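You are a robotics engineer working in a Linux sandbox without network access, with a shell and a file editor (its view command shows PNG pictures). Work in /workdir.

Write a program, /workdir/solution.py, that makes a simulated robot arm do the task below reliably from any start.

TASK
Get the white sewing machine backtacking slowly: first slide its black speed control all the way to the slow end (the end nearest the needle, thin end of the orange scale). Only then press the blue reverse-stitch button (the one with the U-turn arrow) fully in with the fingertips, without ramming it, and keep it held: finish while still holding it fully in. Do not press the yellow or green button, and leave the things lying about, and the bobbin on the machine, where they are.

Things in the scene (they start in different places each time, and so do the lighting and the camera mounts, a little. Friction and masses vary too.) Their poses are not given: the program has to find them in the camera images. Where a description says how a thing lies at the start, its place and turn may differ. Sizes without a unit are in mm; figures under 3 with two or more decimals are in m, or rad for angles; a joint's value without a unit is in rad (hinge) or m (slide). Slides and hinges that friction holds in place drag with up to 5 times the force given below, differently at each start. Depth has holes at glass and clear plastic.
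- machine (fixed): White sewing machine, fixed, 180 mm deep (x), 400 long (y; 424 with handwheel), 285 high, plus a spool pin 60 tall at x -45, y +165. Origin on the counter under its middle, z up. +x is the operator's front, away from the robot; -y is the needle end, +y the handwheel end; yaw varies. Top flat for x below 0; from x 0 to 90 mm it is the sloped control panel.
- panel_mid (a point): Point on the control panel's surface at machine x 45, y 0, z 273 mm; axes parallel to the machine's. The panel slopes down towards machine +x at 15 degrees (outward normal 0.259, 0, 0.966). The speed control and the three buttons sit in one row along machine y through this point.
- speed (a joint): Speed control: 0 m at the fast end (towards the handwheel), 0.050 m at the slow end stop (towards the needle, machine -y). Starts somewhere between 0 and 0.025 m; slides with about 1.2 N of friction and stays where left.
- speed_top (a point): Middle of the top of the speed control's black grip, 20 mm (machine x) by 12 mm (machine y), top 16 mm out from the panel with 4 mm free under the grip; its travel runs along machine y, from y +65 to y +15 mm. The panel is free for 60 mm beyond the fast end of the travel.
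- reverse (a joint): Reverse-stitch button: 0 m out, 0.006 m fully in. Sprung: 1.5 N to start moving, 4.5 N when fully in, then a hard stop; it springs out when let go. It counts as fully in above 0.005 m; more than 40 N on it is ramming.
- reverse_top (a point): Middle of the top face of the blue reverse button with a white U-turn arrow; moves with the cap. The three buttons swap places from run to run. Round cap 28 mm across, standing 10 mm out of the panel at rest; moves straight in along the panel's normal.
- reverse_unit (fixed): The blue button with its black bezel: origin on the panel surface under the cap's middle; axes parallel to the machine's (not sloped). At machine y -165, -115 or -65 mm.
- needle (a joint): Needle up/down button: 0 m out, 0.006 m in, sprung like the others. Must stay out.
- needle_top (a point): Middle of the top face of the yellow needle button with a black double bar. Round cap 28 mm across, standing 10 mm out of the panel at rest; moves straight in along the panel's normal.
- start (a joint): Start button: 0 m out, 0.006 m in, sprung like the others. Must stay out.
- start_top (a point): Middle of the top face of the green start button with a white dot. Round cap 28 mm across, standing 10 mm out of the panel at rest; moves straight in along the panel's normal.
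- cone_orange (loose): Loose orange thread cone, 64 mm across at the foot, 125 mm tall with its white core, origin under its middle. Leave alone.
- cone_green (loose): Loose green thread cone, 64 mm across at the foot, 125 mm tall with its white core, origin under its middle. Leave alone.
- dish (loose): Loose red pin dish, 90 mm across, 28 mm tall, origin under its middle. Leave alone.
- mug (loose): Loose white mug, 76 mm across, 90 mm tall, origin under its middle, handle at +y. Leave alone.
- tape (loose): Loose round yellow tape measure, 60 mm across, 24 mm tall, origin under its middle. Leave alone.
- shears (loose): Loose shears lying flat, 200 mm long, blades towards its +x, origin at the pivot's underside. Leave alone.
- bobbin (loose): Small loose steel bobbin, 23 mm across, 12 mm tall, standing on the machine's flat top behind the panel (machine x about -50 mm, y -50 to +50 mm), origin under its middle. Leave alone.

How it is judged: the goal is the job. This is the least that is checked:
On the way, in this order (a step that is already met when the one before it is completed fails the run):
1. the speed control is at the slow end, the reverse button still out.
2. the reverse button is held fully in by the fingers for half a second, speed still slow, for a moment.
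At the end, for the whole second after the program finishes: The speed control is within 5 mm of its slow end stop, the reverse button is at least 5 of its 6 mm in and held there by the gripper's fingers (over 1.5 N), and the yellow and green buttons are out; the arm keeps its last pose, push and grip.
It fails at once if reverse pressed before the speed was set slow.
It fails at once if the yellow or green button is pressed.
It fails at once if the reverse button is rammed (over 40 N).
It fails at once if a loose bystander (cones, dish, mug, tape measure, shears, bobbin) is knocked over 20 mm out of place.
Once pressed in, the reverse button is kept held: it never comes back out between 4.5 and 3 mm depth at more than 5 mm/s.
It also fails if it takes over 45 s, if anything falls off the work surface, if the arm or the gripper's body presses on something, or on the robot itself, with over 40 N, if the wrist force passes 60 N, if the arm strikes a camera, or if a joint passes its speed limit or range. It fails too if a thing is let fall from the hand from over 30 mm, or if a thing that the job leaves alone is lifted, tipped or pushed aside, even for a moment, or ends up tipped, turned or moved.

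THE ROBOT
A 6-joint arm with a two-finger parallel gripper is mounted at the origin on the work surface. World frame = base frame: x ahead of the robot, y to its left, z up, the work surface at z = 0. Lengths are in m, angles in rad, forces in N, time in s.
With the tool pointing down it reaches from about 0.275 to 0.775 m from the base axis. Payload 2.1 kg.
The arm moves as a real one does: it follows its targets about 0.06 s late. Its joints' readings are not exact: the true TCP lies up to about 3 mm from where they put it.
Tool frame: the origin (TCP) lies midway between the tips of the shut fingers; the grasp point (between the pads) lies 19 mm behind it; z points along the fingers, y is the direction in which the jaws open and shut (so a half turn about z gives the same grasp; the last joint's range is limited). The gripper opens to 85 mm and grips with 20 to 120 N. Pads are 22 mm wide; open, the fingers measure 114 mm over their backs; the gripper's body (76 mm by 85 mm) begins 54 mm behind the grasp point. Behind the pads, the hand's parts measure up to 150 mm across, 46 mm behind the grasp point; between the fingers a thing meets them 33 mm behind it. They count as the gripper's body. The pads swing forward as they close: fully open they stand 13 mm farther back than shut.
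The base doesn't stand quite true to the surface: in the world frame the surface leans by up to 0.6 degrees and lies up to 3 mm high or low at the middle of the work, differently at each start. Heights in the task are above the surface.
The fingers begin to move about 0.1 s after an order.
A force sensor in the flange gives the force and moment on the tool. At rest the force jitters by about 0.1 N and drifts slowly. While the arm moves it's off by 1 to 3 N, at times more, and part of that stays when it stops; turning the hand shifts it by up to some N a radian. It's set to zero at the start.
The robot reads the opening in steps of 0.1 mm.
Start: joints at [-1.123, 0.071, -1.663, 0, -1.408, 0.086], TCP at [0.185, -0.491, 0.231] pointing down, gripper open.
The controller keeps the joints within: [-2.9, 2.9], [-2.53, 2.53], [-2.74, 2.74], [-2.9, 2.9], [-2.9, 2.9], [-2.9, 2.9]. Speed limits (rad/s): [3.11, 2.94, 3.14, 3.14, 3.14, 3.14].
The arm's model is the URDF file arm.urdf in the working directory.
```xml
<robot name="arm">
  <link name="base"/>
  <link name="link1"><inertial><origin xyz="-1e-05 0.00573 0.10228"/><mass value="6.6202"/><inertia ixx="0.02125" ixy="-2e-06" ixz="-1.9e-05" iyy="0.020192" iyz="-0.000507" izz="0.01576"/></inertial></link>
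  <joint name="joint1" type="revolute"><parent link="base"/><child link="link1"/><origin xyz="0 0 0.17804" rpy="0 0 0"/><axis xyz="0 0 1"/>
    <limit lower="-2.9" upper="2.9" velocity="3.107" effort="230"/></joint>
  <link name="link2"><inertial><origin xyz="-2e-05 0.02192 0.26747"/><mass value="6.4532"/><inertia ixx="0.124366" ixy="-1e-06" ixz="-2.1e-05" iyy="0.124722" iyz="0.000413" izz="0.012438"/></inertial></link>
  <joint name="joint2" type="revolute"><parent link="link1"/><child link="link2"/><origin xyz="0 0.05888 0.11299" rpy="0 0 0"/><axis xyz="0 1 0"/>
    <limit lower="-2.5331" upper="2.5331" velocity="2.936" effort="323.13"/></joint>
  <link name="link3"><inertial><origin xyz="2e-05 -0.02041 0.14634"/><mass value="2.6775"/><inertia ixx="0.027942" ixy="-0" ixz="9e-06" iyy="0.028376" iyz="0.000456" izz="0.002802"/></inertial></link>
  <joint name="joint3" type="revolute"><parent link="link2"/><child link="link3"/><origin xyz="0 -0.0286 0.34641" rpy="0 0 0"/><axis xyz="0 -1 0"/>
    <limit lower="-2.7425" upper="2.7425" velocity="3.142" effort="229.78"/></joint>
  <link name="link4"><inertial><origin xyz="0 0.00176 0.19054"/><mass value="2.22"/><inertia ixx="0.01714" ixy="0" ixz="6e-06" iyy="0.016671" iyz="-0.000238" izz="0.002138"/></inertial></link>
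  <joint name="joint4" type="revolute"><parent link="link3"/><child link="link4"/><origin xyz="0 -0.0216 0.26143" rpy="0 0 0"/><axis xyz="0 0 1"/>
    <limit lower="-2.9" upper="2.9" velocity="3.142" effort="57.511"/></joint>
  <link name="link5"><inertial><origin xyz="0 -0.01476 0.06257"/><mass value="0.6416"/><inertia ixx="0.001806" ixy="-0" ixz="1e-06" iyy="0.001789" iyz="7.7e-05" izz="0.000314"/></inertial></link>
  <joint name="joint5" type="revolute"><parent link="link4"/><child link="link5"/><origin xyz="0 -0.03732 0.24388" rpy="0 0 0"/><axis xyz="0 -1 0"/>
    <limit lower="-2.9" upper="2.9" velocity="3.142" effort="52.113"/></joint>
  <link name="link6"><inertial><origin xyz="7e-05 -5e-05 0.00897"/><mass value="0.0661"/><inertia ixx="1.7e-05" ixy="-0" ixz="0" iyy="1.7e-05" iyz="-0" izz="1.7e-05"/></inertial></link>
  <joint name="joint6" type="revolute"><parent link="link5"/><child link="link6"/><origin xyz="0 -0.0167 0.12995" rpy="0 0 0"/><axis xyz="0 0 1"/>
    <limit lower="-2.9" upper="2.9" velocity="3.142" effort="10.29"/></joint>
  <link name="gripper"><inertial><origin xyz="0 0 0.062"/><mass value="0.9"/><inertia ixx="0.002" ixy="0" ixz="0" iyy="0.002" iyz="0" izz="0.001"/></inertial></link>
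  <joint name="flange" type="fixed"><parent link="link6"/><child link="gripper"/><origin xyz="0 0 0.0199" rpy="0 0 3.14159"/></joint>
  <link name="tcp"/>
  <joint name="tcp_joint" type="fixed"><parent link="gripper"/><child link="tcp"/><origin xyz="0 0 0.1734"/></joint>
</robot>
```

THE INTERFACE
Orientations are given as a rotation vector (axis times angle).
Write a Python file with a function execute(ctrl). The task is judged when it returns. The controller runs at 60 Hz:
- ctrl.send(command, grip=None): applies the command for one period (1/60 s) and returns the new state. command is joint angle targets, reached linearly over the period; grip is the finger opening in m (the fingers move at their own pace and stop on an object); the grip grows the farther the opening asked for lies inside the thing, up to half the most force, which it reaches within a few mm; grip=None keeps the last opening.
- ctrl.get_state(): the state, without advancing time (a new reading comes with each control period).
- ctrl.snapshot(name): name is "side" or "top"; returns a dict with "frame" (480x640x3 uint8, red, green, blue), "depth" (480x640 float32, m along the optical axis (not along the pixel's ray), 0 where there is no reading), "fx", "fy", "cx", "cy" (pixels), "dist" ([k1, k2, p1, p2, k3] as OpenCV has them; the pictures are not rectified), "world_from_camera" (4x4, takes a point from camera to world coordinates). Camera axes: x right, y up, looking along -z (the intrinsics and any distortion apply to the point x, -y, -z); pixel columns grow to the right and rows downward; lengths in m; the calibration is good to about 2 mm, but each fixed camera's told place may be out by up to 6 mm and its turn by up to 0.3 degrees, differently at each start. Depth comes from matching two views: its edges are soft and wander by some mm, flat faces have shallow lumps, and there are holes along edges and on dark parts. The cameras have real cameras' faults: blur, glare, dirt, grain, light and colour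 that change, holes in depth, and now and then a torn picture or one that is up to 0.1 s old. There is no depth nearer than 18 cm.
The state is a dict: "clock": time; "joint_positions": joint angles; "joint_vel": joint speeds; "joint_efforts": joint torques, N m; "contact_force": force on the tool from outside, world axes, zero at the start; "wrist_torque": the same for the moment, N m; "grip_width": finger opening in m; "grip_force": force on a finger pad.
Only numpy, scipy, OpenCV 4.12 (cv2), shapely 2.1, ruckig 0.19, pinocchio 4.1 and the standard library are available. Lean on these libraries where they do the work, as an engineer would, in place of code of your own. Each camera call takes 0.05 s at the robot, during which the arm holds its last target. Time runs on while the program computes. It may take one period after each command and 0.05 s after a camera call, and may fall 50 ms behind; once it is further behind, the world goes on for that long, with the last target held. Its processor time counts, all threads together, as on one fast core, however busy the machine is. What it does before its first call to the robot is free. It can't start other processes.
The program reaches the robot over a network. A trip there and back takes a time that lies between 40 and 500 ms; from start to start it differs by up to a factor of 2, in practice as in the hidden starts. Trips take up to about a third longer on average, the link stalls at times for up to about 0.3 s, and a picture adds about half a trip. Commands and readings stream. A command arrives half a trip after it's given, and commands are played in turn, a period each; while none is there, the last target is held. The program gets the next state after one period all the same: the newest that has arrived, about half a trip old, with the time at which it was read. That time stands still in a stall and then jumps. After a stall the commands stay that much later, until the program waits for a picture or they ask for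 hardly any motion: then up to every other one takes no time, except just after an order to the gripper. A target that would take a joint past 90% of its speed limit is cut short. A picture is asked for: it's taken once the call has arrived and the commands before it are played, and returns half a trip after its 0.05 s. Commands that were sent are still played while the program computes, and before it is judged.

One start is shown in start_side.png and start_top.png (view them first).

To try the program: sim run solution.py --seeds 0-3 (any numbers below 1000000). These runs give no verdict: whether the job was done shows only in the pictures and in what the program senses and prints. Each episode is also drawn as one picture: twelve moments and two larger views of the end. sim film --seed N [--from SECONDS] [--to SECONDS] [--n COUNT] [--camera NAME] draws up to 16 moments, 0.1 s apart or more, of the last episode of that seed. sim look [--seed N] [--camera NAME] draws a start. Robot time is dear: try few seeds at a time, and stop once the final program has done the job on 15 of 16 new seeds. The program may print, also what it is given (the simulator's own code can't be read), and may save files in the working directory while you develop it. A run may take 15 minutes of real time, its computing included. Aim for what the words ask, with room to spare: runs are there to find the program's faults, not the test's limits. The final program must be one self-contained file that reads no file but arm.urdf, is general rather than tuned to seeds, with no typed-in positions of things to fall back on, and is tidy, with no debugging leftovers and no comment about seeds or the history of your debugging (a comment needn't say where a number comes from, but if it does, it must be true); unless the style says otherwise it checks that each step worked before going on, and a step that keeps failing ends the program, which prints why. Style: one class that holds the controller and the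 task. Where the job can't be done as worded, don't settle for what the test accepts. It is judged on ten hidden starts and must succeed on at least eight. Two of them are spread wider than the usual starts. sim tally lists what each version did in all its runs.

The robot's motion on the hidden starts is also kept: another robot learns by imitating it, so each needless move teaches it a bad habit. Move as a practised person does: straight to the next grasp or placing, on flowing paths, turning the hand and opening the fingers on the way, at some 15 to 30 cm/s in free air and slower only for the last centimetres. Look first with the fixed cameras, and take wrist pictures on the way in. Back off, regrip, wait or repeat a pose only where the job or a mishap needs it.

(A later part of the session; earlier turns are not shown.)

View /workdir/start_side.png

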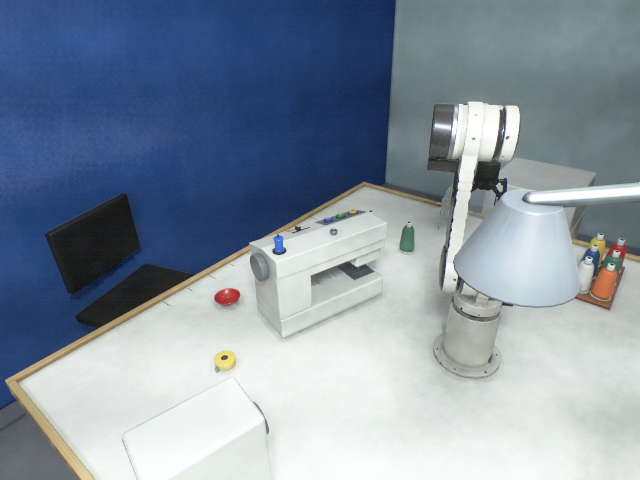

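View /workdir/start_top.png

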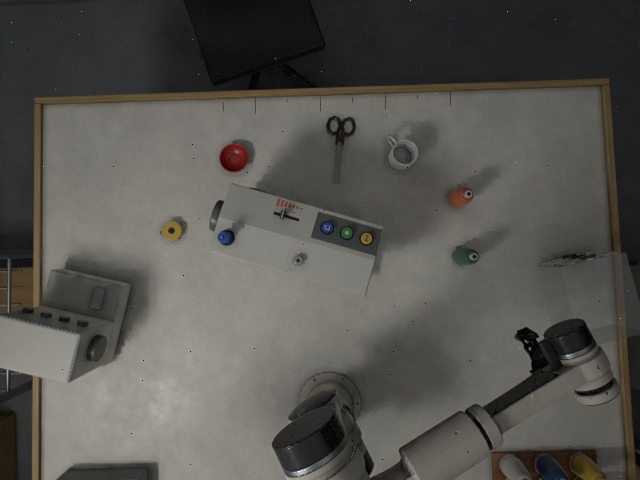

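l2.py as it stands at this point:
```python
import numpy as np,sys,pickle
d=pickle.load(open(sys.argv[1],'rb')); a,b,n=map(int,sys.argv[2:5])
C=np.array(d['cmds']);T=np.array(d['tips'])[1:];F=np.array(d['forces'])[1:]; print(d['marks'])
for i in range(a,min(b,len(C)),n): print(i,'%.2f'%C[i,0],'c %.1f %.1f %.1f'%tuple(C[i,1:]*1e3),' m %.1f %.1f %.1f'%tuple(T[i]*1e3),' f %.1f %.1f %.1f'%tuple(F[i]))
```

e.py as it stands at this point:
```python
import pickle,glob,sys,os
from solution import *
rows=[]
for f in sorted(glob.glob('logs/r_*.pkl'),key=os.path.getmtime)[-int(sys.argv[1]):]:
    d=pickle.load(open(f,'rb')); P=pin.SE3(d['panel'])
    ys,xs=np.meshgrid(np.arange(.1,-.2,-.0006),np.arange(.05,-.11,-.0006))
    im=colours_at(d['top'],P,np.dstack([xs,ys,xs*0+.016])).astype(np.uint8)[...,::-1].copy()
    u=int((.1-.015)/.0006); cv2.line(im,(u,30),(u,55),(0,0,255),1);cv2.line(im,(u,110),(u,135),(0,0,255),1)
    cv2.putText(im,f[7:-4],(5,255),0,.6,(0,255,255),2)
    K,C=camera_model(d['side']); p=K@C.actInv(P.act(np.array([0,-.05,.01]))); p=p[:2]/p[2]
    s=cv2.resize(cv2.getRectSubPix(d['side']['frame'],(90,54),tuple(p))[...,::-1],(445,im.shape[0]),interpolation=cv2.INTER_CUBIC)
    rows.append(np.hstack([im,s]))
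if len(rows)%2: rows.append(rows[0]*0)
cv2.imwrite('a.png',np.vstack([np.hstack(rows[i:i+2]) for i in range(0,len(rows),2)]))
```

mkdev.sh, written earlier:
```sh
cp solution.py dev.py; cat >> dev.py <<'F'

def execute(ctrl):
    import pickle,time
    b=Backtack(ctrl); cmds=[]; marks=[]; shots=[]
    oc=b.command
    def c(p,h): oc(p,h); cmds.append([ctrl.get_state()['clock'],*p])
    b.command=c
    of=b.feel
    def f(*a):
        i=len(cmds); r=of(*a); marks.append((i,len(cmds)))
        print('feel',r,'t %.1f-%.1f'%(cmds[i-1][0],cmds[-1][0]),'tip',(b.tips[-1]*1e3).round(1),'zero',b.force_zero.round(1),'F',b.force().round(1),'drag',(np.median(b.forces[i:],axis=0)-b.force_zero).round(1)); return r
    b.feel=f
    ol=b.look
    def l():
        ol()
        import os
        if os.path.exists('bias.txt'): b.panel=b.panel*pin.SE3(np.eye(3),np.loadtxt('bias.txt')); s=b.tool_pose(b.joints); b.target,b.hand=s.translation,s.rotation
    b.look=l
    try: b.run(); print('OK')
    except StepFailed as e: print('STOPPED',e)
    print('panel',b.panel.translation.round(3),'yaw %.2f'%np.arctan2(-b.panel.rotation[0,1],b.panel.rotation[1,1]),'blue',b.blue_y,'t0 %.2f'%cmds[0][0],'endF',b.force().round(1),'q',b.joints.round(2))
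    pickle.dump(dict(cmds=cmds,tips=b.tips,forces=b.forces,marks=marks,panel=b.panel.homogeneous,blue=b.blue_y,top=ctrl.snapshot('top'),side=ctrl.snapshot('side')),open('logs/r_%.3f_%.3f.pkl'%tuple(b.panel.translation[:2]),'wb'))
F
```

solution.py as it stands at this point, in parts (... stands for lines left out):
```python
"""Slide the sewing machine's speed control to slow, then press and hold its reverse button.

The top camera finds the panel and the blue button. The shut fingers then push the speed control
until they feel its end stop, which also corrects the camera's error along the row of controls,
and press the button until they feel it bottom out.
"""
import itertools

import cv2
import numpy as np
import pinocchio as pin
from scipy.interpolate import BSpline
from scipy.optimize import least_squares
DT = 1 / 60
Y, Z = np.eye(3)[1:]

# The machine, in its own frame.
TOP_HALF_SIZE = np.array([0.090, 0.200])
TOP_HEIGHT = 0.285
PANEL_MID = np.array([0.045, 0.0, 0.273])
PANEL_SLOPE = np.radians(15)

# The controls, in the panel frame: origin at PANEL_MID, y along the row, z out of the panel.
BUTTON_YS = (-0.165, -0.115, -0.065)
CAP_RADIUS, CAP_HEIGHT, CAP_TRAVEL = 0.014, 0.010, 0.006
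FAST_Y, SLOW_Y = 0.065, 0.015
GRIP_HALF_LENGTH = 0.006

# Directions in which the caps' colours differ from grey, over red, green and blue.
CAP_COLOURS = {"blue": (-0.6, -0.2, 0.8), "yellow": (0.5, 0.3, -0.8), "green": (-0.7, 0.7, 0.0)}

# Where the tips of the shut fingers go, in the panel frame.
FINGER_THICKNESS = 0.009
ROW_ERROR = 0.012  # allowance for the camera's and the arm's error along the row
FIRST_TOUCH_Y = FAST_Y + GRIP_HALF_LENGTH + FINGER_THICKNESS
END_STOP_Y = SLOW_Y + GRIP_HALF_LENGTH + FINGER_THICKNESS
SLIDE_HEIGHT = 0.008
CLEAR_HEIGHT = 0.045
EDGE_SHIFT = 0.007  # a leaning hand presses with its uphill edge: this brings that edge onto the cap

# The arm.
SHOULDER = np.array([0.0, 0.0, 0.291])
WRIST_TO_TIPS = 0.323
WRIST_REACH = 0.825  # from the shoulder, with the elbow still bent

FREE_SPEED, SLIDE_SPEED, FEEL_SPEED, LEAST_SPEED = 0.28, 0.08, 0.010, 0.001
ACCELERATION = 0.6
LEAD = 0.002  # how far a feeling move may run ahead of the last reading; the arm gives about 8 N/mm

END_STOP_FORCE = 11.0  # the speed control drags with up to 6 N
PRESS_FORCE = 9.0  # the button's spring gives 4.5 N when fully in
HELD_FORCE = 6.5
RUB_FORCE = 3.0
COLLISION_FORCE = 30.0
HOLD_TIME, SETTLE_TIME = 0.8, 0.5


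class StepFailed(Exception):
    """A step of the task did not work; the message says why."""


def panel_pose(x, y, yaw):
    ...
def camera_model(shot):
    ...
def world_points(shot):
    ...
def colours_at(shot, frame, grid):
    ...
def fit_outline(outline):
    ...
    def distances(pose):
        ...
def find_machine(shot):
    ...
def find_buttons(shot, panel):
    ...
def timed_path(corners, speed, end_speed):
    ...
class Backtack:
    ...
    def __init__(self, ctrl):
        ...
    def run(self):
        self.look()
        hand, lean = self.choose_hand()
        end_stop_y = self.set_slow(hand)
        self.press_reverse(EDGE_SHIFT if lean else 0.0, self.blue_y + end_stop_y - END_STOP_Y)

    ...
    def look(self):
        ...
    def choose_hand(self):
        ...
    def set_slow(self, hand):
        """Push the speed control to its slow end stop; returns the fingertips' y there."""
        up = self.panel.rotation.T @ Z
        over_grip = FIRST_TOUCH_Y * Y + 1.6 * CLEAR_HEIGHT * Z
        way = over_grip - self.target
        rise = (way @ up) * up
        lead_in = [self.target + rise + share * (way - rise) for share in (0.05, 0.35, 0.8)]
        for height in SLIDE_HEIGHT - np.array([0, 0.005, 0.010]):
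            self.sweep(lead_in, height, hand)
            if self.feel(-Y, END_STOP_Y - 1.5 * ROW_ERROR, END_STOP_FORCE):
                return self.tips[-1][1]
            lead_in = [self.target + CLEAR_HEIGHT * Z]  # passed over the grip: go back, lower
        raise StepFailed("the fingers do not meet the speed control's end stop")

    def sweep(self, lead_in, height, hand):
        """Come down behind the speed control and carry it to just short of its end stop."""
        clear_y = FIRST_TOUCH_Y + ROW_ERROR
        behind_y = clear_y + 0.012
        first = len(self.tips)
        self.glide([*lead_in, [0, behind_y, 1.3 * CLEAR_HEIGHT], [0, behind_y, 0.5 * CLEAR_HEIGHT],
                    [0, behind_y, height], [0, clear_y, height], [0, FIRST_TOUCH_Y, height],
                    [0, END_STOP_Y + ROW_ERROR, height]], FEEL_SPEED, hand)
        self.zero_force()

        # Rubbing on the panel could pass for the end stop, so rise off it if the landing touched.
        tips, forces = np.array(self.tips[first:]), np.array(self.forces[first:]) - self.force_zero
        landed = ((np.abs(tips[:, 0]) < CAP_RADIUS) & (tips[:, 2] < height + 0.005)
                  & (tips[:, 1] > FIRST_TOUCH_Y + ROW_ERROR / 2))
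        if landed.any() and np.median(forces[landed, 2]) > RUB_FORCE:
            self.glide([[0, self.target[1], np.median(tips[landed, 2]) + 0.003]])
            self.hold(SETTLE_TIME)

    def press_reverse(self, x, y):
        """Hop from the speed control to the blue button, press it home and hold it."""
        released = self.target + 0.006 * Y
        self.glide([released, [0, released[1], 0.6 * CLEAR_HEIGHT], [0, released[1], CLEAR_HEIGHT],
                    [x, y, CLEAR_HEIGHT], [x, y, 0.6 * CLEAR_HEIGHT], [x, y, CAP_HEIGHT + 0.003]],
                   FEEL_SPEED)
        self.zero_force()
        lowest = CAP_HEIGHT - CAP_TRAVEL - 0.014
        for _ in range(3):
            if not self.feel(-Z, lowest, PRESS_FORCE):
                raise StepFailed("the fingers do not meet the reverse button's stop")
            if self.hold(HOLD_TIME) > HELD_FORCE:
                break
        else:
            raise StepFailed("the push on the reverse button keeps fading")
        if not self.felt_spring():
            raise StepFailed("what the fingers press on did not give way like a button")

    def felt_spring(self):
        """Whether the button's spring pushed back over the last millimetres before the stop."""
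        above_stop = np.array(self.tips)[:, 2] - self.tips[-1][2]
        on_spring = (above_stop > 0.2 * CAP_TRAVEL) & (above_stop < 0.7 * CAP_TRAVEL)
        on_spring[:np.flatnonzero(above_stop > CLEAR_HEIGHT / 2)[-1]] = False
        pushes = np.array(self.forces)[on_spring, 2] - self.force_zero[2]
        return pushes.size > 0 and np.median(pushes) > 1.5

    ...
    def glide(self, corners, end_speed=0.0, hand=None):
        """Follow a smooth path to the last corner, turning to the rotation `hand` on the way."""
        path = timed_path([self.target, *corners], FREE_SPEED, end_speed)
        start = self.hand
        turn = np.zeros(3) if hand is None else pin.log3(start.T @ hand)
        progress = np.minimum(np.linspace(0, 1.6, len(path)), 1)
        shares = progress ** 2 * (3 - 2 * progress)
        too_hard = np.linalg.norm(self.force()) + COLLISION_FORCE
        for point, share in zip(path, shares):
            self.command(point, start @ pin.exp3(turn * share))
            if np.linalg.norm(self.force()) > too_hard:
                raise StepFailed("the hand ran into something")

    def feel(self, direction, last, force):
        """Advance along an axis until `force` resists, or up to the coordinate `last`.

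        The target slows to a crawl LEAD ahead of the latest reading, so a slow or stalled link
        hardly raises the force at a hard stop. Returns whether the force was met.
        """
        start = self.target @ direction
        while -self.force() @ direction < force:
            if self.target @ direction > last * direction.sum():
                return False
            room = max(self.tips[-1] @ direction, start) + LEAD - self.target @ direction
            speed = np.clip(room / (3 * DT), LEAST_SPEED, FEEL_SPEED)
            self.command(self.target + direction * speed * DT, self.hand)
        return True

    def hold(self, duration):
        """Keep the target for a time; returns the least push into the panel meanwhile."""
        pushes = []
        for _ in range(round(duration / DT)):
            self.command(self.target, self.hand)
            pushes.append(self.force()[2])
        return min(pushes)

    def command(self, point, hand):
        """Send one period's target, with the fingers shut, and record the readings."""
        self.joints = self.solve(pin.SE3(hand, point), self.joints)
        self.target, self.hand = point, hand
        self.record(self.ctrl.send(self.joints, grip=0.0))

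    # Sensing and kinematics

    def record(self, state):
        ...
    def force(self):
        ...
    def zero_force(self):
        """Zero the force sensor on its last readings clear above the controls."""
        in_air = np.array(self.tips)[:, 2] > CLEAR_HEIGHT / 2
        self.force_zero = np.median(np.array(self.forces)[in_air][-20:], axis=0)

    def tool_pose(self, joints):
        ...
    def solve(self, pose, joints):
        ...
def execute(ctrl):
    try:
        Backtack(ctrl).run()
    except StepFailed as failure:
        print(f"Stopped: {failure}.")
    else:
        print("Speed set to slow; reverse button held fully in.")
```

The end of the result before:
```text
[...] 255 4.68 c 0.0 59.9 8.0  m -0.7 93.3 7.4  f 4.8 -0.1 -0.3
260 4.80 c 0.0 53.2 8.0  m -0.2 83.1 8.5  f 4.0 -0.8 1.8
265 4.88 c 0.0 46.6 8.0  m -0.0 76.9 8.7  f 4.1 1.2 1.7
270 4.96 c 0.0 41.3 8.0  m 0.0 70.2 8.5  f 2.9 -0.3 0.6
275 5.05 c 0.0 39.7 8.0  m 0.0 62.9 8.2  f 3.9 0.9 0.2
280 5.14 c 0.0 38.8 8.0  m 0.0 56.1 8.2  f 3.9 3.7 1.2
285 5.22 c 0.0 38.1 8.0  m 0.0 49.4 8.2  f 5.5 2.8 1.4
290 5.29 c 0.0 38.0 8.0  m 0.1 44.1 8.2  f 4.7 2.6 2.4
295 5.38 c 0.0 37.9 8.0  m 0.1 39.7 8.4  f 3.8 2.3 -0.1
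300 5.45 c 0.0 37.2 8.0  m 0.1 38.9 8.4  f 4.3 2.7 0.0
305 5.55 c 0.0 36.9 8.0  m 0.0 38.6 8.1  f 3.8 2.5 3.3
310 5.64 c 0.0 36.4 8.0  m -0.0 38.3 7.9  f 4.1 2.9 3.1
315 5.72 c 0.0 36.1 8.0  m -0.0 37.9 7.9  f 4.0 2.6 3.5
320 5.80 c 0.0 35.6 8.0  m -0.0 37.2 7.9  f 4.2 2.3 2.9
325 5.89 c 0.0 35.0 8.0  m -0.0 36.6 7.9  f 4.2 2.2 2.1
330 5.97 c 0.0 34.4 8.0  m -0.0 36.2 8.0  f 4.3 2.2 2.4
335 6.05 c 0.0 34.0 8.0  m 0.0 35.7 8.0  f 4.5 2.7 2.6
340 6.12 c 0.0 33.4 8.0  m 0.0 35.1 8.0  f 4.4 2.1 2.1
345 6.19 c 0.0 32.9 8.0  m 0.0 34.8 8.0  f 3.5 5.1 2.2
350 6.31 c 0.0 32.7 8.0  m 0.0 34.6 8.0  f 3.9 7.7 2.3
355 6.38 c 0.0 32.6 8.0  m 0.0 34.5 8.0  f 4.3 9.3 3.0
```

```bash
cd /workdir; python - <<'E'
s=open('solution.py').read()
def r(a,b):
    global s
    assert s.count(a)==1,a
    s=s.replace(a,b)
i=s.index("\n        # Rubbing on the panel could"); j=s.index("    def press_reverse")
s=s[:i]+'''
    def feel_end_stop(self):
        """Push the speed control on until its end stop is felt; returns whether it was.

        Rubbing on the panel must not pass for the stop: the fingers ease up off it, and the drag
        that it can cause is discounted.
        """
        start = self.target
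        while self.target[1] > END_STOP_Y - 1.5 * ROW_ERROR:
            _, resistance, support = self.force()
            rub = max(support - RUB_FORCE, 0)
            if resistance - rub > END_STOP_FORCE and self.tips[-1][1] < END_STOP_Y + 1.5 * ROW_ERROR:
                return True
            ease = EASE_SPEED * DT if rub and self.target[2] < start[2] + EASE_RANGE else 0
            self.command(self.creep(start, -Y) + ease * Z, self.hand)
        return False

'''+s[j:]
r("        first = len(self.tips)\n","")
r("self.feel(-Y, END_STOP_Y - 1.5 * ROW_ERROR, END_STOP_FORCE)","self.feel_end_stop()")
r('''        lowest = CAP_HEIGHT - CAP_TRAVEL - 0.014
''','')
r('''            if not self.feel(-Z, lowest, PRESS_FORCE):
                raise StepFailed("the fingers do not meet the reverse button's stop")
            if self.hold(HOLD_TIME) >''','''            self.feel_button_stop()
            if self.hold() >''')
r('''    def felt_spring(self):
        """Whether the button's spring pushed back over the last millimetres before the stop."""
''','''    def feel_button_stop(self):
        """Press on until the button pushes back harder than its spring can."""
        start = self.target
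        while self.force()[2] < PRESS_FORCE:
            if self.target[2] < CAP_HEIGHT - CAP_TRAVEL - HEIGHT_ERROR:
                raise StepFailed("the fingers do not meet the reverse button's stop")
            self.command(self.creep(start, -Z), self.hand)

    def felt_spring(self):
        """Whether the button's spring pushed back over the last millimetres before the stop."""
        self.zero_force()
''')
r("np.median(pushes) > 1.5","np.median(pushes) > SPRING_FORCE")
r('''        too_hard = np.linalg.norm(self.force()) + COLLISION_FORCE
''','')
r('''            if np.linalg.norm(self.force()) > too_hard:
                raise StepFailed("the hand ran into something")
''','')
i=s.index("    def feel(self"); j=s.index("    def hold")
s=s[:i]+'''    def creep(self, start, direction):
        """The next target of a feeling move that began at `start`.

        It slows to a crawl LEAD ahead of the latest reading, so a slow or stalled link hardly
        raises the force at a hard stop.
        """
        reached = max(self.tips[-1] @ direction, start @ direction)
        room = reached + LEAD - self.target @ direction
        return self.target + direction * np.clip(room / 3, LEAST_SPEED * DT, FEEL_SPEED * DT)

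'''+s[j:]
r('''def hold(self, duration):
        """Keep the target for a time;''','''def hold(self):
        """Keep the target for HOLD_TIME;''')
r("round(duration / DT)","round(HOLD_TIME / DT)")
r("HOLD_TIME, SETTLE_TIME = 0.8, 0.5","HOLD_TIME = 0.8")
r('''grip=0.0))
''','''grip=0.0))
        if np.linalg.norm(self.force()) > COLLISION_FORCE:
            raise StepFailed("the hand ran into something")
''')
r("COLLISION_FORCE = 30.0","COLLISION_FORCE = 45.0")
r("RUB_FORCE = 3.0","SPRING_FORCE = 1.2\nRUB_FORCE = 4.0")
r("END_STOP_FORCE = 11.0","END_STOP_FORCE = 12.0")
r("SLIDE_HEIGHT = 0.008","SLIDE_HEIGHT = 0.009")
r("along the row\nFIRST","along the row\nHEIGHT_ERROR = 0.014  # how much lower than expected the button's stop is still sought\nFIRST")
r("ACCELERATION = 0.6\n","EASE_SPEED, EASE_RANGE = 0.002, 0.003\nACCELERATION = 0.6\n")
r("[in_air][-20:]","[in_air][-30:]")
open('solution.py','w').write(s)
s=open('mkdev.sh').read()
r("    of=b.feel\n    def f(*a):","    def f(of,*a):")
r("    b.feel=f\n","    import functools\n    b.feel_end_stop=functools.partial(f,b.feel_end_stop); b.feel_button_stop=functools.partial(f,b.feel_button_stop); np.set_printoptions(suppress=True)\n")
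open('mkdev.sh','w').write(s)
E
sh mkdev.sh; echo "0 0 -0.0065" > bias.txt; sim run dev.py --seeds 4; rm bias.txt;  python l2.py logs/r_0.54[56]*.pkl 240 440 8; sim run dev.py --seeds 0
```

```text
seed 4: ran (11.87 s, 0.05 s of it while the program computed)
  peaks (forces smoothed over 0.04 s; joint_speed as a share of its limit): {'wrist_N': 30.75, 'joint_speed': 0.21}
  printed:
    feel True t 5.0-7.4 tip [-0.2 34.8 10.3] zero [ 4.3 -1.1  0.1] F [ 0.1 12.1  2.5] drag [-0.2  6.7  2.9]
    feel None t 9.1-9.2 tip [  -0.2 -160.6   14.7] zero [ 3.9 -0.1  1. ] F [-2.5  1.7 37.4] drag [-0.4 -0.5  3.7]
    OK
    panel [0.545 0.119 0.267] yaw -0.25 blue -0.165 t0 0.50 endF [-5.  -2.  29.9] q [-0.02  0.25 -1.39  0.06 -1.76  0.24]
seed 4 drawn, picture: /workdir/pics/film_19_4.png
1 run
seed 0: ran (11.96 s)
  peaks (forces smoothed over 0.04 s; joint_speed as a share of its limit): {'wrist_N': 17.82, 'joint_speed': 0.21}
  printed:
    feel True t 4.7-6.7 tip [-0.1 29.4  9.8] zero [-5. -3. -0.] F [ 1.6 12.2 -1.5] drag [1.  3.2 0.4]
    feel None t 8.2-9.3 tip [   0.1 -115.6    5.7] zero [-5.6 -2.9  0.2] F [-0.4  3.6 11.8] drag [-0.1  1.7  2.5]
    OK
    panel [0.513 0.062 0.273] yaw -0.31 blue -0.115 t0 0.42 endF [-1.   2.6 17.4] q [-0.05  0.17 -1.48  0.07 -1.74  0.26]
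seed 0 drawn, picture: /workdir/pics/film_20_0.png
1 run
Traceback (most recent call last):
  File "/workdir/l2.py", line 2, in <module>
    d=pickle.load(open(sys.argv[1],'rb')); a,b,n=map(int,sys.argv[2:5])
                                           ^^^^^
ValueError: invalid literal for int() with base 10: 'logs/r_0.546_0.119.pkl'
```

```bash
cd /workdir; python - <<'E'
s=open('solution.py').read()
def r(a,b):
    global s
    assert s.count(a)==1,a
    s=s.replace(a,b)
r('''        released = self.target + 0.006 * Y
''','''        released = self.target + 0.006 * Y
        eased = max(self.target[2] - SLIDE_HEIGHT, 0)  # a panel that rubbed lies higher than expected
        over_cap = CAP_HEIGHT + 0.005 + eased
''')
r('''[x, y, CAP_HEIGHT + 0.003]],
                   FEEL_SPEED)''','''[x, y, over_cap]], FEEL_SPEED)''')
r('''        self.press_reverse(EDGE_SHIFT if lean else 0.0, self.blue_y + end_stop_y - END_STOP_Y)
''','''        row_offset = end_stop_y - END_STOP_Y
        print(f"Speed control at its slow stop, {1000 * row_offset:+.0f} mm from where it was seen.")
        self.press_reverse(EDGE_SHIFT if lean else 0.0, self.blue_y + row_offset)
        print(f"Reverse button held fully in with {self.force()[2]:.0f} N.")
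''')
r('''    else:
        print("Speed set to slow; reverse button held fully in.")
''','')
r("EDGE_SHIFT = 0.007  # a leaning hand presses with its uphill edge: this brings that edge onto the cap","EDGE_SHIFT = 0.007  # brings a leaning hand's uphill edge, which it presses with, onto the cap")
open('solution.py','w').write(s)
E
sed -n '14,60p;160,400p' solution.py; sim run solution.py --seeds 100-107
```

```text

DT = 1 / 60
Y, Z = np.eye(3)[1:]

# The machine, in its own frame.
TOP_HALF_SIZE = np.array([0.090, 0.200])
TOP_HEIGHT = 0.285
PANEL_MID = np.array([0.045, 0.0, 0.273])
PANEL_SLOPE = np.radians(15)

# The controls, in the panel frame: origin at PANEL_MID, y along the row, z out of the panel.
BUTTON_YS = (-0.165, -0.115, -0.065)
CAP_RADIUS, CAP_HEIGHT, CAP_TRAVEL = 0.014, 0.010, 0.006
FAST_Y, SLOW_Y = 0.065, 0.015
GRIP_HALF_LENGTH = 0.006

# Directions in which the caps' colours differ from grey, over red, green and blue.
CAP_COLOURS = {"blue": (-0.6, -0.2, 0.8), "yellow": (0.5, 0.3, -0.8), "green": (-0.7, 0.7, 0.0)}

# Where the tips of the shut fingers go, in the panel frame.
FINGER_THICKNESS = 0.009
ROW_ERROR = 0.012  # allowance for the camera's and the arm's error along the row
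HEIGHT_ERROR = 0.014  # how much lower than expected the button's stop is still sought
FIRST_TOUCH_Y = FAST_Y + GRIP_HALF_LENGTH + FINGER_THICKNESS
END_STOP_Y = SLOW_Y + GRIP_HALF_LENGTH + FINGER_THICKNESS
SLIDE_HEIGHT = 0.009
CLEAR_HEIGHT = 0.045
EDGE_SHIFT = 0.007  # brings a leaning hand's uphill edge, which it presses with, onto the cap

# The arm.
SHOULDER = np.array([0.0, 0.0, 0.291])
WRIST_TO_TIPS = 0.323
WRIST_REACH = 0.825  # from the shoulder, with the elbow still bent

FREE_SPEED, SLIDE_SPEED, FEEL_SPEED, LEAST_SPEED = 0.28, 0.08, 0.010, 0.001
EASE_SPEED, EASE_RANGE = 0.002, 0.003
ACCELERATION = 0.6
LEAD = 0.002  # how far a feeling move may run ahead of the last reading; the arm gives about 8 N/mm

END_STOP_FORCE = 12.0  # the speed control drags with up to 6 N
PRESS_FORCE = 9.0  # the button's spring gives 4.5 N when fully in
HELD_FORCE = 6.5
SPRING_FORCE = 1.2
RUB_FORCE = 4.0
COLLISION_FORCE = 45.0
HOLD_TIME = 0.8

    The pace drops in bends, and to SLIDE_SPEED close above the controls.
    """
    degree = min(3, len(corners) - 1)
    knots = np.r_[[0] * degree, np.linspace(0, 1, len(corners) - degree + 1), [1] * degree]
    curve = BSpline(knots, np.array(corners), degree)
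    u = np.linspace(0, 1, 1500)
    points, tangent = curve(u), curve(u, 1)
    bend = np.linalg.norm(np.cross(tangent, curve(u, 2)), axis=1)
    curvature = bend / np.linalg.norm(tangent, axis=1) ** 3
    length = np.r_[0, np.cumsum(np.linalg.norm(np.diff(points, axis=0), axis=1))]

    limit = np.minimum(speed ** 2, ACCELERATION / (curvature + 1e-6))  # on the speed squared
    close = (np.abs(points[:, 0]) < CAP_RADIUS) & (points[:, 2] < CLEAR_HEIGHT / 2)
    limit[close] = np.minimum(limit[close], SLIDE_SPEED ** 2)
    limit[0], limit[-1] = 0, end_speed ** 2
    gain = 2 * ACCELERATION * length
    limit = np.minimum.accumulate(limit - gain) + gain
    limit = np.minimum.accumulate((limit + gain)[::-1])[::-1] - gain
    pace = np.sqrt(np.maximum(limit, 0))
    times = np.r_[0, np.cumsum(2 * np.diff(length) / (pace[1:] + pace[:-1]))]
    ticks = np.linspace(0, times[-1], int(times[-1] / DT) + 2)[1:]
    return curve(np.interp(ticks, times, u))


class Backtack:
    """The arm's controller and the task. Positions and forces are in the panel frame."""

    def __init__(self, ctrl):
        self.ctrl = ctrl
        self.model = pin.buildModelFromUrdf("arm.urdf")
        self.data = self.model.createData()
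        self.tcp = self.model.getFrameId("tcp")
        self.joints = np.array(ctrl.get_state()["joint_positions"])
        self.panel = None
        self.blue_y = None
        self.target = None  # commanded place of the fingertips
        self.hand = None  # commanded rotation of the hand
        self.tips = []  # readings of the fingertips' place
        self.forces = []  # readings of the force sensor
        self.force_zero = np.zeros(3)

    def run(self):
        self.look()
        hand, lean = self.choose_hand()
        end_stop_y = self.set_slow(hand)
        row_offset = end_stop_y - END_STOP_Y
        print(f"Speed control at its slow stop, {1000 * row_offset:+.0f} mm from where it was seen.")
        self.press_reverse(EDGE_SHIFT if lean else 0.0, self.blue_y + row_offset)
        print(f"Reverse button held fully in with {self.force()[2]:.0f} N.")

    # The task

    def look(self):
        """Find the panel and the blue button, on two pictures that agree."""
        sightings, reason = [], "the pictures of the panel do not agree"
        for _ in range(8):
            shot = self.ctrl.snapshot("top")
            try:
                panel, blue_y = find_buttons(shot, panel_pose(*find_machine(shot)))
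            except StepFailed as failure:
                reason = str(failure)
                continue
            for other, other_blue_y in sightings:
                apart = max(np.linalg.norm(panel.act(y * Y) - other.act(y * Y))
                            for y in (FAST_Y, blue_y))
                if other_blue_y == blue_y and apart < 0.004:
                    self.panel, self.blue_y = pin.SE3.Interpolate(panel, other, 0.5), blue_y
                    start = self.tool_pose(self.joints)
                    self.target, self.hand = start.translation, start.rotation
                    self.record(self.ctrl.get_state())
                    return
            sightings.append((panel, blue_y))
        raise StepFailed(reason)

    def choose_hand(self):
        """The hand's working rotation, with the jaws along the row, and its lean.

        The hand stands square to the panel, unless it has to lean towards the upright to reach.
        Of the two rotations a half turn apart, the one that turns the last joint least is taken.
        """
        places = [y * Y + CLEAR_HEIGHT * Z for y in (FIRST_TOUCH_Y + 2 * ROW_ERROR, self.blue_y)]
        for lean in np.radians([0, 5, 10, 15, 20]):
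            tilt = pin.exp3(-lean * Y)
            wrists = [self.panel.act(place + WRIST_TO_TIPS * tilt @ Z) for place in places]
            if np.linalg.norm(wrists - SHOULDER, axis=1).max() < WRIST_REACH:
                break
        else:
            raise StepFailed("the panel is out of the arm's reach")
        swing = np.arctan2(wrists[0][1], wrists[0][0]) - self.joints[0]
        carried = self.panel.rotation.T @ pin.exp3(swing * Z) @ self.panel.rotation @ self.hand
        hands = tilt @ np.diag([1.0, -1, -1]), tilt @ np.diag([-1.0, 1, -1])
        return max(hands, key=lambda hand: np.trace(hand.T @ carried)), lean

    def set_slow(self, hand):
        """Push the speed control to its slow end stop; returns the fingertips' y there."""
        up = self.panel.rotation.T @ Z
        over_grip = FIRST_TOUCH_Y * Y + 1.6 * CLEAR_HEIGHT * Z
        way = over_grip - self.target
        rise = (way @ up) * up
        lead_in = [self.target + rise + share * (way - rise) for share in (0.05, 0.35, 0.8)]
        for height in SLIDE_HEIGHT - np.array([0, 0.005, 0.010]):
            self.sweep(lead_in, height, hand)
            if self.feel_end_stop():
                return self.tips[-1][1]
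            lead_in = [self.target + CLEAR_HEIGHT * Z]  # passed over the grip: go back, lower
        raise StepFailed("the fingers do not meet the speed control's end stop")

    def sweep(self, lead_in, height, hand):
        """Come down behind the speed control and carry it to just short of its end stop."""
        clear_y = FIRST_TOUCH_Y + ROW_ERROR
        behind_y = clear_y + 0.012
        self.glide([*lead_in, [0, behind_y, 1.3 * CLEAR_HEIGHT], [0, behind_y, 0.5 * CLEAR_HEIGHT],
                    [0, behind_y, height], [0, clear_y, height], [0, FIRST_TOUCH_Y, height],
                    [0, END_STOP_Y + ROW_ERROR, height]], FEEL_SPEED, hand)
        self.zero_force()

    def feel_end_stop(self):
        """Push the speed control on until its end stop is felt; returns whether it was.

        Rubbing on the panel must not pass for the stop: the fingers ease up off it, and the drag
        that it can cause is discounted.
        """
        start = self.target
        while self.target[1] > END_STOP_Y - 1.5 * ROW_ERROR:
            _, resistance, support = self.force()
            rub = max(support - RUB_FORCE, 0)
            if resistance - rub > END_STOP_FORCE and self.tips[-1][1] < END_STOP_Y + 1.5 * ROW_ERROR:
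                return True
            ease = EASE_SPEED * DT if rub and self.target[2] < start[2] + EASE_RANGE else 0
            self.command(self.creep(start, -Y) + ease * Z, self.hand)
        return False

    def press_reverse(self, x, y):
        """Hop from the speed control to the blue button, press it home and hold it."""
        released = self.target + 0.006 * Y
        eased = max(self.target[2] - SLIDE_HEIGHT, 0)  # a panel that rubbed lies higher than expected
        over_cap = CAP_HEIGHT + 0.005 + eased
        self.glide([released, [0, released[1], 0.6 * CLEAR_HEIGHT], [0, released[1], CLEAR_HEIGHT],
                    [x, y, CLEAR_HEIGHT], [x, y, 0.6 * CLEAR_HEIGHT], [x, y, over_cap]], FEEL_SPEED)
        self.zero_force()
        for _ in range(3):
            self.feel_button_stop()
            if self.hold() > HELD_FORCE:
                break
        else:
            raise StepFailed("the push on the reverse button keeps fading")
        if not self.felt_spring():
            raise StepFailed("what the fingers press on did not give way like a button")

    def feel_button_stop(self):
        """Press on until the button pushes back harder than its spring can."""
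        start = self.target
        while self.force()[2] < PRESS_FORCE:
            if self.target[2] < CAP_HEIGHT - CAP_TRAVEL - HEIGHT_ERROR:
                raise StepFailed("the fingers do not meet the reverse button's stop")
            self.command(self.creep(start, -Z), self.hand)

    def felt_spring(self):
        """Whether the button's spring pushed back over the last millimetres before the stop."""
        self.zero_force()
        above_stop = np.array(self.tips)[:, 2] - self.tips[-1][2]
        on_spring = (above_stop > 0.2 * CAP_TRAVEL) & (above_stop < 0.7 * CAP_TRAVEL)
        on_spring[:np.flatnonzero(above_stop > CLEAR_HEIGHT / 2)[-1]] = False
        pushes = np.array(self.forces)[on_spring, 2] - self.force_zero[2]
        return pushes.size > 0 and np.median(pushes) > SPRING_FORCE

    # Motion

    def glide(self, corners, end_speed=0.0, hand=None):
        """Follow a smooth path to the last corner, turning to the rotation `hand` on the way."""
        path = timed_path([self.target, *corners], FREE_SPEED, end_speed)
        start = self.hand
        turn = np.zeros(3) if hand is None else pin.log3(start.T @ hand)
        progress = np.minimum(np.linspace(0, 1.6, len(path)), 1)
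        shares = progress ** 2 * (3 - 2 * progress)
        for point, share in zip(path, shares):
            self.command(point, start @ pin.exp3(turn * share))

    def creep(self, start, direction):
        """The next target of a feeling move that began at `start`.

        It slows to a crawl LEAD ahead of the latest reading, so a slow or stalled link hardly
        raises the force at a hard stop.
        """
        reached = max(self.tips[-1] @ direction, start @ direction)
        room = reached + LEAD - self.target @ direction
        return self.target + direction * np.clip(room / 3, LEAST_SPEED * DT, FEEL_SPEED * DT)

    def hold(self):
        """Keep the target for HOLD_TIME; returns the least push into the panel meanwhile."""
        pushes = []
        for _ in range(round(HOLD_TIME / DT)):
            self.command(self.target, self.hand)
            pushes.append(self.force()[2])
        return min(pushes)

    def command(self, point, hand):
        """Send one period's target, with the fingers shut, and record the readings."""
        self.joints = self.solve(pin.SE3(hand, point), self.joints)
        self.target, self.hand = point, hand
        self.record(self.ctrl.send(self.joints, grip=0.0))
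        if np.linalg.norm(self.force()) > COLLISION_FORCE:
            raise StepFailed("the hand ran into something")

    # Sensing and kinematics

    def record(self, state):
        self.tips.append(self.tool_pose(np.array(state["joint_positions"])).translation)
        self.forces.append(self.panel.rotation.T @ state["contact_force"])

    def force(self):
        """The force on the fingers, steadied over the last readings."""
        return np.median(self.forces[-3:], axis=0) - self.force_zero

    def zero_force(self):
        """Zero the force sensor on its last readings clear above the controls."""
        in_air = np.array(self.tips)[:, 2] > CLEAR_HEIGHT / 2
        self.force_zero = np.median(np.array(self.forces)[in_air][-30:], axis=0)

    def tool_pose(self, joints):
        pin.framesForwardKinematics(self.model, self.data, joints)
        return self.panel.actInv(self.data.oMf[self.tcp])

    def solve(self, pose, joints):
        """Joint angles for a tool pose, starting from nearby ones."""
        for _ in range(10):
            error = pin.log6(self.tool_pose(joints).actInv(pose)).vector
            if np.abs(error).max() < 1e-6 and np.all(np.abs(joints) < self.model.upperPositionLimit):
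                return joints
            jacobian = pin.computeFrameJacobian(self.model, self.data, joints, self.tcp)
            joints = joints + np.linalg.solve(jacobian, error)
        raise StepFailed("the arm cannot follow the path")


def execute(ctrl):
    try:
        Backtack(ctrl).run()
    except StepFailed as failure:
        print(f"Stopped: {failure}.")
seed 100: ran (12.5 s)
  peaks (forces smoothed over 0.04 s; joint_speed as a share of its limit): {'wrist_N': 17.94, 'joint_speed': 0.21}
  printed:
    Speed control at its slow stop, +4 mm from where it was seen.
    Reverse button held fully in with 17 N.
seed 101: ran (13.89 s)
  peaks (forces smoothed over 0.04 s; joint_speed as a share of its limit): {'wrist_N': 17.15, 'joint_speed': 0.21}
  printed:
    Speed control at its slow stop, -4 mm from where it was seen.
    Reverse button held fully in with 17 N.
seed 102: ran (13.61 s)
  peaks (forces smoothed over 0.04 s; joint_speed as a share of its limit): {'wrist_N': 15.21, 'joint_speed': 0.26}
  printed:
    Speed control at its slow stop, -6 mm from where it was seen.
    Reverse button held fully in with 14 N.
seed 103: ran (33.5 s)
  peaks (forces smoothed over 0.04 s; joint_speed as a share of its limit): {'wrist_N': 13.15, 'joint_speed': 0.27}
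  printed:
    Speed control at its slow stop, -11 mm from where it was seen.
    Reverse button held fully in with 12 N.
seed 104: ran (14.23 s, 0.06 s of it while the program computed)
  peaks (forces smoothed over 0.04 s; joint_speed as a share of its limit): {'wrist_N': 15.52, 'joint_speed': 0.3}
  printed:
    Speed control at its slow stop, +0 mm from where it was seen.
    Reverse button held fully in with 14 N.
seed 105: ran (14.48 s)
  peaks (forces smoothed over 0.04 s; joint_speed as a share of its limit): {'wrist_N': 14.6, 'joint_speed': 0.3}
  printed:
    Speed control at its slow stop, -8 mm from where it was seen.
    Reverse button held fully in with 13 N.
seed 106: ran (11.97 s)
  peaks (forces smoothed over 0.04 s; joint_speed as a share of its limit): {'wrist_N': 16.49, 'joint_speed': 0.26}
  printed:
    Speed control at its slow stop, +3 mm from where it was seen.
    Reverse button held fully in with 15 N.
seed 107: ran (12.62 s)
  peaks (forces smoothed over 0.04 s; joint_speed as a share of its limit): {'wrist_N': 18.46, 'joint_speed': 0.24}
  printed:
    Speed control at its slow stop, +2 mm from where it was seen.
    Reverse button held fully in with 17 N.
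seed 100 drawn, picture: /workdir/pics/film_28_100.png
seed 101 drawn, picture: /workdir/pics/film_28_101.png
seed 102 drawn, picture: /workdir/pics/film_28_102.png
seed 103 drawn, picture: /workdir/pics/film_28_103.png
seed 104 drawn, picture: /workdir/pics/film_28_104.png
seed 105 drawn, picture: /workdir/pics/film_28_105.png
seed 106 drawn, picture: /workdir/pics/film_28_106.png
seed 107 drawn, picture: /workdir/pics/film_28_107.png
8 run
```

```bash
cd /workdir; sh mkdev.sh; sim run dev.py --seeds 103; f=$(ls -t logs/r_*|head -1); python l2.py $f 200 2000 20; python e.py 1
```

View /workdir/pics/film_28_103.png

```text
seed 103: ran (33.95 s)
  peaks (forces smoothed over 0.04 s; joint_speed as a share of its limit): {'wrist_N': 13.15, 'joint_speed': 0.27}
  printed:
    feel False t 4.5-20.9 tip [-0.3 13.9  8.7] zero [-0.4  2.8  0.2] F [-2.8  5.9 -1.9] drag [-2.6  5.8 -1.8]
    feel True t 22.9-27.2 tip [ 0.  18.5  3.9] zero [-0.3  3.4 -0.6] F [-2.  12.1  0.7] drag [-0.5  0.   0.1]
    Speed control at its slow stop, -11 mm from where it was seen.
    feel None t 28.9-31.2 tip [   7.  -176.5    1.3] zero [-0.1  3.  -0.1] F [-0.7  0.9  9. ] drag [-0.7 -0.   0.3]
    Reverse button held fully in with 12 N.
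    OK
    panel [ 0.616 -0.098  0.274] yaw 0.27 blue -0.165 t0 0.51 endF [-0.4  1.6 12.1] q [-0.29  0.76 -0.71 -0.05 -1.74 -0.57]
seed 103 drawn, picture: /workdir/pics/film_29_103.png
1 run
[(242, 1221), (1347, 1605), (1705, 1845)]
200 3.85 c 0.0 92.4 9.0  m -0.3 103.4 35.4  f -0.2 1.9 0.8
220 4.17 c 0.0 65.8 9.0  m -0.6 100.5 10.4  f -0.6 2.8 0.2
240 4.51 c 0.0 42.3 9.0  m 0.1 72.6 8.9  f 0.1 2.5 -1.0
260 4.85 c 0.0 40.0 9.0  m 0.0 45.8 9.0  f -0.5 3.0 -0.2
280 5.17 c 0.0 39.2 9.0  m -0.0 41.1 8.8  f -0.5 8.5 -2.1
300 5.48 c 0.0 38.3 9.0  m -0.0 40.2 8.8  f -1.4 8.3 -2.0
320 5.84 c 0.0 37.8 9.0  m -0.0 39.4 8.8  f -1.0 8.6 -2.1
340 6.17 c 0.0 37.0 9.0  m -0.0 38.8 8.8  f -1.3 8.4 -1.9
360 6.51 c 0.0 36.0 9.0  m -0.0 37.9 8.8  f -1.6 8.6 -1.2
380 6.84 c 0.0 35.2 9.0  m -0.0 37.1 8.8  f -2.0 8.4 -1.5
400 7.17 c 0.0 34.4 9.0  m -0.0 36.3 8.8  f -1.7 8.5 -1.6
420 7.51 c 0.0 33.6 9.0  m -0.0 35.5 8.8  f -1.8 8.8 -1.8
440 7.85 c 0.0 32.9 9.0  m -0.1 34.8 8.8  f -1.6 9.0 -1.6
460 8.17 c 0.0 32.2 9.0  m -0.1 34.1 8.8  f -1.8 8.4 -1.7
480 8.51 c 0.0 31.6 9.0  m -0.1 33.5 8.8  f -2.2 8.5 -1.9
500 8.84 c 0.0 31.0 9.0  m -0.1 32.9 8.8  f -2.3 8.6 -2.0
520 9.17 c 0.0 30.4 9.0  m -0.1 32.3 8.7  f -2.3 8.4 -1.6
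540 9.52 c 0.0 29.9 9.0  m -0.1 31.8 8.7  f -2.3 8.6 -1.8
560 9.84 c 0.0 29.4 9.0  m -0.1 31.3 8.7  f -2.9 8.9 -1.4
580 10.18 c 0.0 28.8 9.0  m -0.1 30.8 8.7  f -2.6 8.6 -1.3
600 10.50 c 0.0 28.3 9.0  m -0.1 30.2 8.8  f -2.7 8.5 -1.8
620 10.81 c 0.0 27.8 9.0  m -0.1 29.8 8.7  f -3.4 8.7 -2.0
640 11.18 c 0.0 27.3 9.0  m -0.1 29.2 8.7  f -3.2 8.8 -1.7
660 11.50 c 0.0 26.8 9.0  m -0.1 28.7 8.7  f -3.3 8.8 -1.2
680 11.84 c 0.0 26.3 9.0  m -0.1 28.2 8.7  f -3.5 8.9 -1.7
700 12.18 c 0.0 25.8 9.0  m -0.1 27.7 8.7  f -3.4 8.8 -2.0
720 12.48 c 0.0 25.2 9.0  m -0.1 27.2 8.7  f -2.8 8.9 -1.3
740 12.82 c 0.0 24.7 9.0  m -0.1 26.7 8.7  f -2.8 8.4 -1.7
760 13.18 c 0.0 24.2 9.0  m -0.1 26.1 8.7  f -2.8 9.1 -1.3
780 13.52 c 0.0 23.7 9.0  m -0.1 25.6 8.7  f -2.7 8.7 -1.3
800 13.81 c 0.0 23.2 9.0  m -0.1 25.2 8.7  f -3.1 8.3 -1.6
820 14.17 c 0.0 22.7 9.0  m -0.2 24.6 8.7  f -3.1 8.4 -1.7
840 14.51 c 0.0 22.2 9.0  m -0.2 24.1 8.7  f -3.4 8.4 -1.8
860 14.84 c 0.0 21.7 9.0  m -0.2 23.6 8.7  f -3.2 8.4 -2.1
880 15.18 c 0.0 21.2 9.0  m -0.2 23.1 8.7  f -3.2 8.3 -1.8
900 15.52 c 0.0 20.6 9.0  m -0.2 22.5 8.7  f -3.6 8.5 -1.7
920 15.82 c 0.0 20.1 9.0  m -0.2 22.0 8.7  f -3.0 8.3 -1.7
940 16.18 c 0.0 19.5 9.0  m -0.2 21.4 8.7  f -3.4 8.4 -1.8
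960 16.51 c 0.0 19.0 9.0  m -0.2 20.9 8.7  f -3.3 8.6 -1.1
980 16.82 c 0.0 18.5 9.0  m -0.2 20.4 8.7  f -3.5 8.5 -1.4
1000 17.18 c 0.0 17.9 9.0  m -0.2 19.8 8.7  f -3.6 7.8 -1.5
1020 17.51 c 0.0 17.3 9.0  m -0.2 19.2 8.7  f -3.4 8.8 -1.6
1040 17.84 c 0.0 16.8 9.0  m -0.2 18.7 8.7  f -3.6 8.5 -1.4
1060 18.15 c 0.0 16.2 9.0  m -0.2 18.2 8.7  f -3.1 8.8 -1.7
1080 18.52 c 0.0 15.9 9.0  m -0.2 17.9 8.7  f -3.2 8.6 -1.3
1100 18.84 c 0.0 15.3 9.0  m -0.2 17.3 8.7  f -3.5 8.4 -1.1
1120 19.18 c 0.0 14.8 9.0  m -0.2 16.7 8.7  f -3.3 8.9 -1.2
1140 19.51 c 0.0 14.3 9.0  m -0.3 16.2 8.7  f -3.6 8.8 -1.4
1160 19.81 c 0.0 13.7 9.0  m -0.2 15.6 8.7  f -3.4 8.7 -1.6
1180 20.18 c 0.0 13.1 9.0  m -0.3 15.0 8.7  f -3.1 8.7 -1.5
1200 20.52 c 0.0 12.6 9.0  m -0.3 14.4 8.7  f -3.2 8.3 -1.4
1220 20.85 c 0.0 12.0 9.0  m -0.3 13.9 8.7  f -3.3 8.7 -2.0
1240 21.18 c 0.0 17.5 32.2  m -0.3 13.3 13.0  f -0.9 8.0 -5.9
1260 21.51 c 0.0 70.5 52.9  m 0.1 25.9 43.1  f -0.3 2.0 -0.7
1280 21.84 c 0.0 103.9 29.2  m 0.0 90.3 50.6  f -0.3 4.0 -1.2
1300 22.15 c 0.0 99.0 4.8  m -0.1 105.9 23.2  f -1.0 3.4 -0.4
1320 22.52 c 0.0 72.5 4.0  m -0.3 91.9 4.3  f -0.1 2.9 0.8
1340 22.84 c 0.0 46.0 4.0  m 0.1 64.9 3.9  f -0.8 3.5 -1.7
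1360 23.18 c 0.0 39.9 4.0  m 0.0 41.1 3.6  f -0.3 2.7 -1.0
1380 23.48 c 0.0 37.9 4.0  m 0.1 39.7 4.4  f -0.5 2.7 -0.5
1400 23.84 c 0.0 35.6 4.0  m 0.0 37.2 4.1  f -1.1 3.1 -1.0
1420 24.18 c 0.0 33.2 4.0  m 0.0 34.7 4.0  f -0.9 3.4 -0.7
1440 24.50 c 0.0 30.8 4.0  m 0.0 32.3 4.0  f -1.0 3.4 -0.7
1460 24.85 c 0.0 28.5 4.0  m -0.0 29.9 4.0  f -0.8 3.3 -0.2
1480 25.18 c 0.0 25.9 4.0  m 0.0 27.5 4.0  f -0.9 3.3 -0.2
1500 25.51 c 0.0 23.5 4.0  m 0.0 25.1 4.0  f -1.2 3.4 -0.2
1520 25.84 c 0.0 21.1 4.0  m -0.0 22.7 4.0  f -0.6 3.4 -1.0
1540 26.15 c 0.0 18.9 4.0  m 0.0 20.7 4.0  f -0.6 4.2 -0.3
1560 26.51 c 0.0 17.1 4.0  m 0.0 18.8 3.9  f -1.0 9.9 -0.6
1580 26.84 c 0.0 16.5 4.0  m 0.0 18.6 3.9  f -2.0 14.3 0.0
1600 27.17 c 0.0 16.2 4.0  m 0.0 18.5 3.9  f -2.3 15.2 -0.2
1620 27.51 c 0.0 22.0 16.8  m 0.1 18.6 3.9  f -2.6 14.4 -0.2
1640 27.83 c 0.5 8.3 39.2  m -0.2 21.6 26.0  f -0.8 3.5 -0.8
1660 28.18 c 3.2 -68.7 44.1  m 1.4 -7.3 42.8  f 0.1 3.6 -0.4
1680 28.52 c 6.2 -153.4 38.8  m 4.2 -98.9 43.9  f 0.8 2.4 0.4
1700 28.83 c 7.0 -176.5 17.0  m 7.1 -168.3 32.2  f -0.0 3.0 1.0
1720 29.18 c 7.0 -176.5 13.0  m 6.3 -175.8 15.9  f -0.7 3.4 -0.0
1740 29.52 c 7.0 -176.5 11.8  m 7.1 -176.2 13.7  f -1.1 3.4 -0.1
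1760 29.82 c 7.0 -176.5 9.0  m 7.2 -176.5 10.7  f -0.7 2.5 0.3
1780 30.18 c 7.0 -176.5 6.4  m 7.0 -176.5 7.9  f -0.9 2.7 -0.9
1800 30.51 c 7.0 -176.5 4.1  m 7.0 -176.5 5.7  f -1.1 2.7 2.1
1820 30.85 c 7.0 -176.5 1.8  m 7.0 -176.5 3.5  f -0.5 3.4 3.1
1840 31.18 c 7.0 -176.5 -0.3  m 7.0 -176.5 1.5  f -0.3 3.5 4.4
1860 31.51 c 7.0 -176.5 -0.6  m 7.0 -176.5 1.2  f -1.0 3.8 12.3
1880 31.83 c 7.0 -176.5 -0.6  m 7.0 -176.5 1.2  f -1.0 4.1 11.7
```

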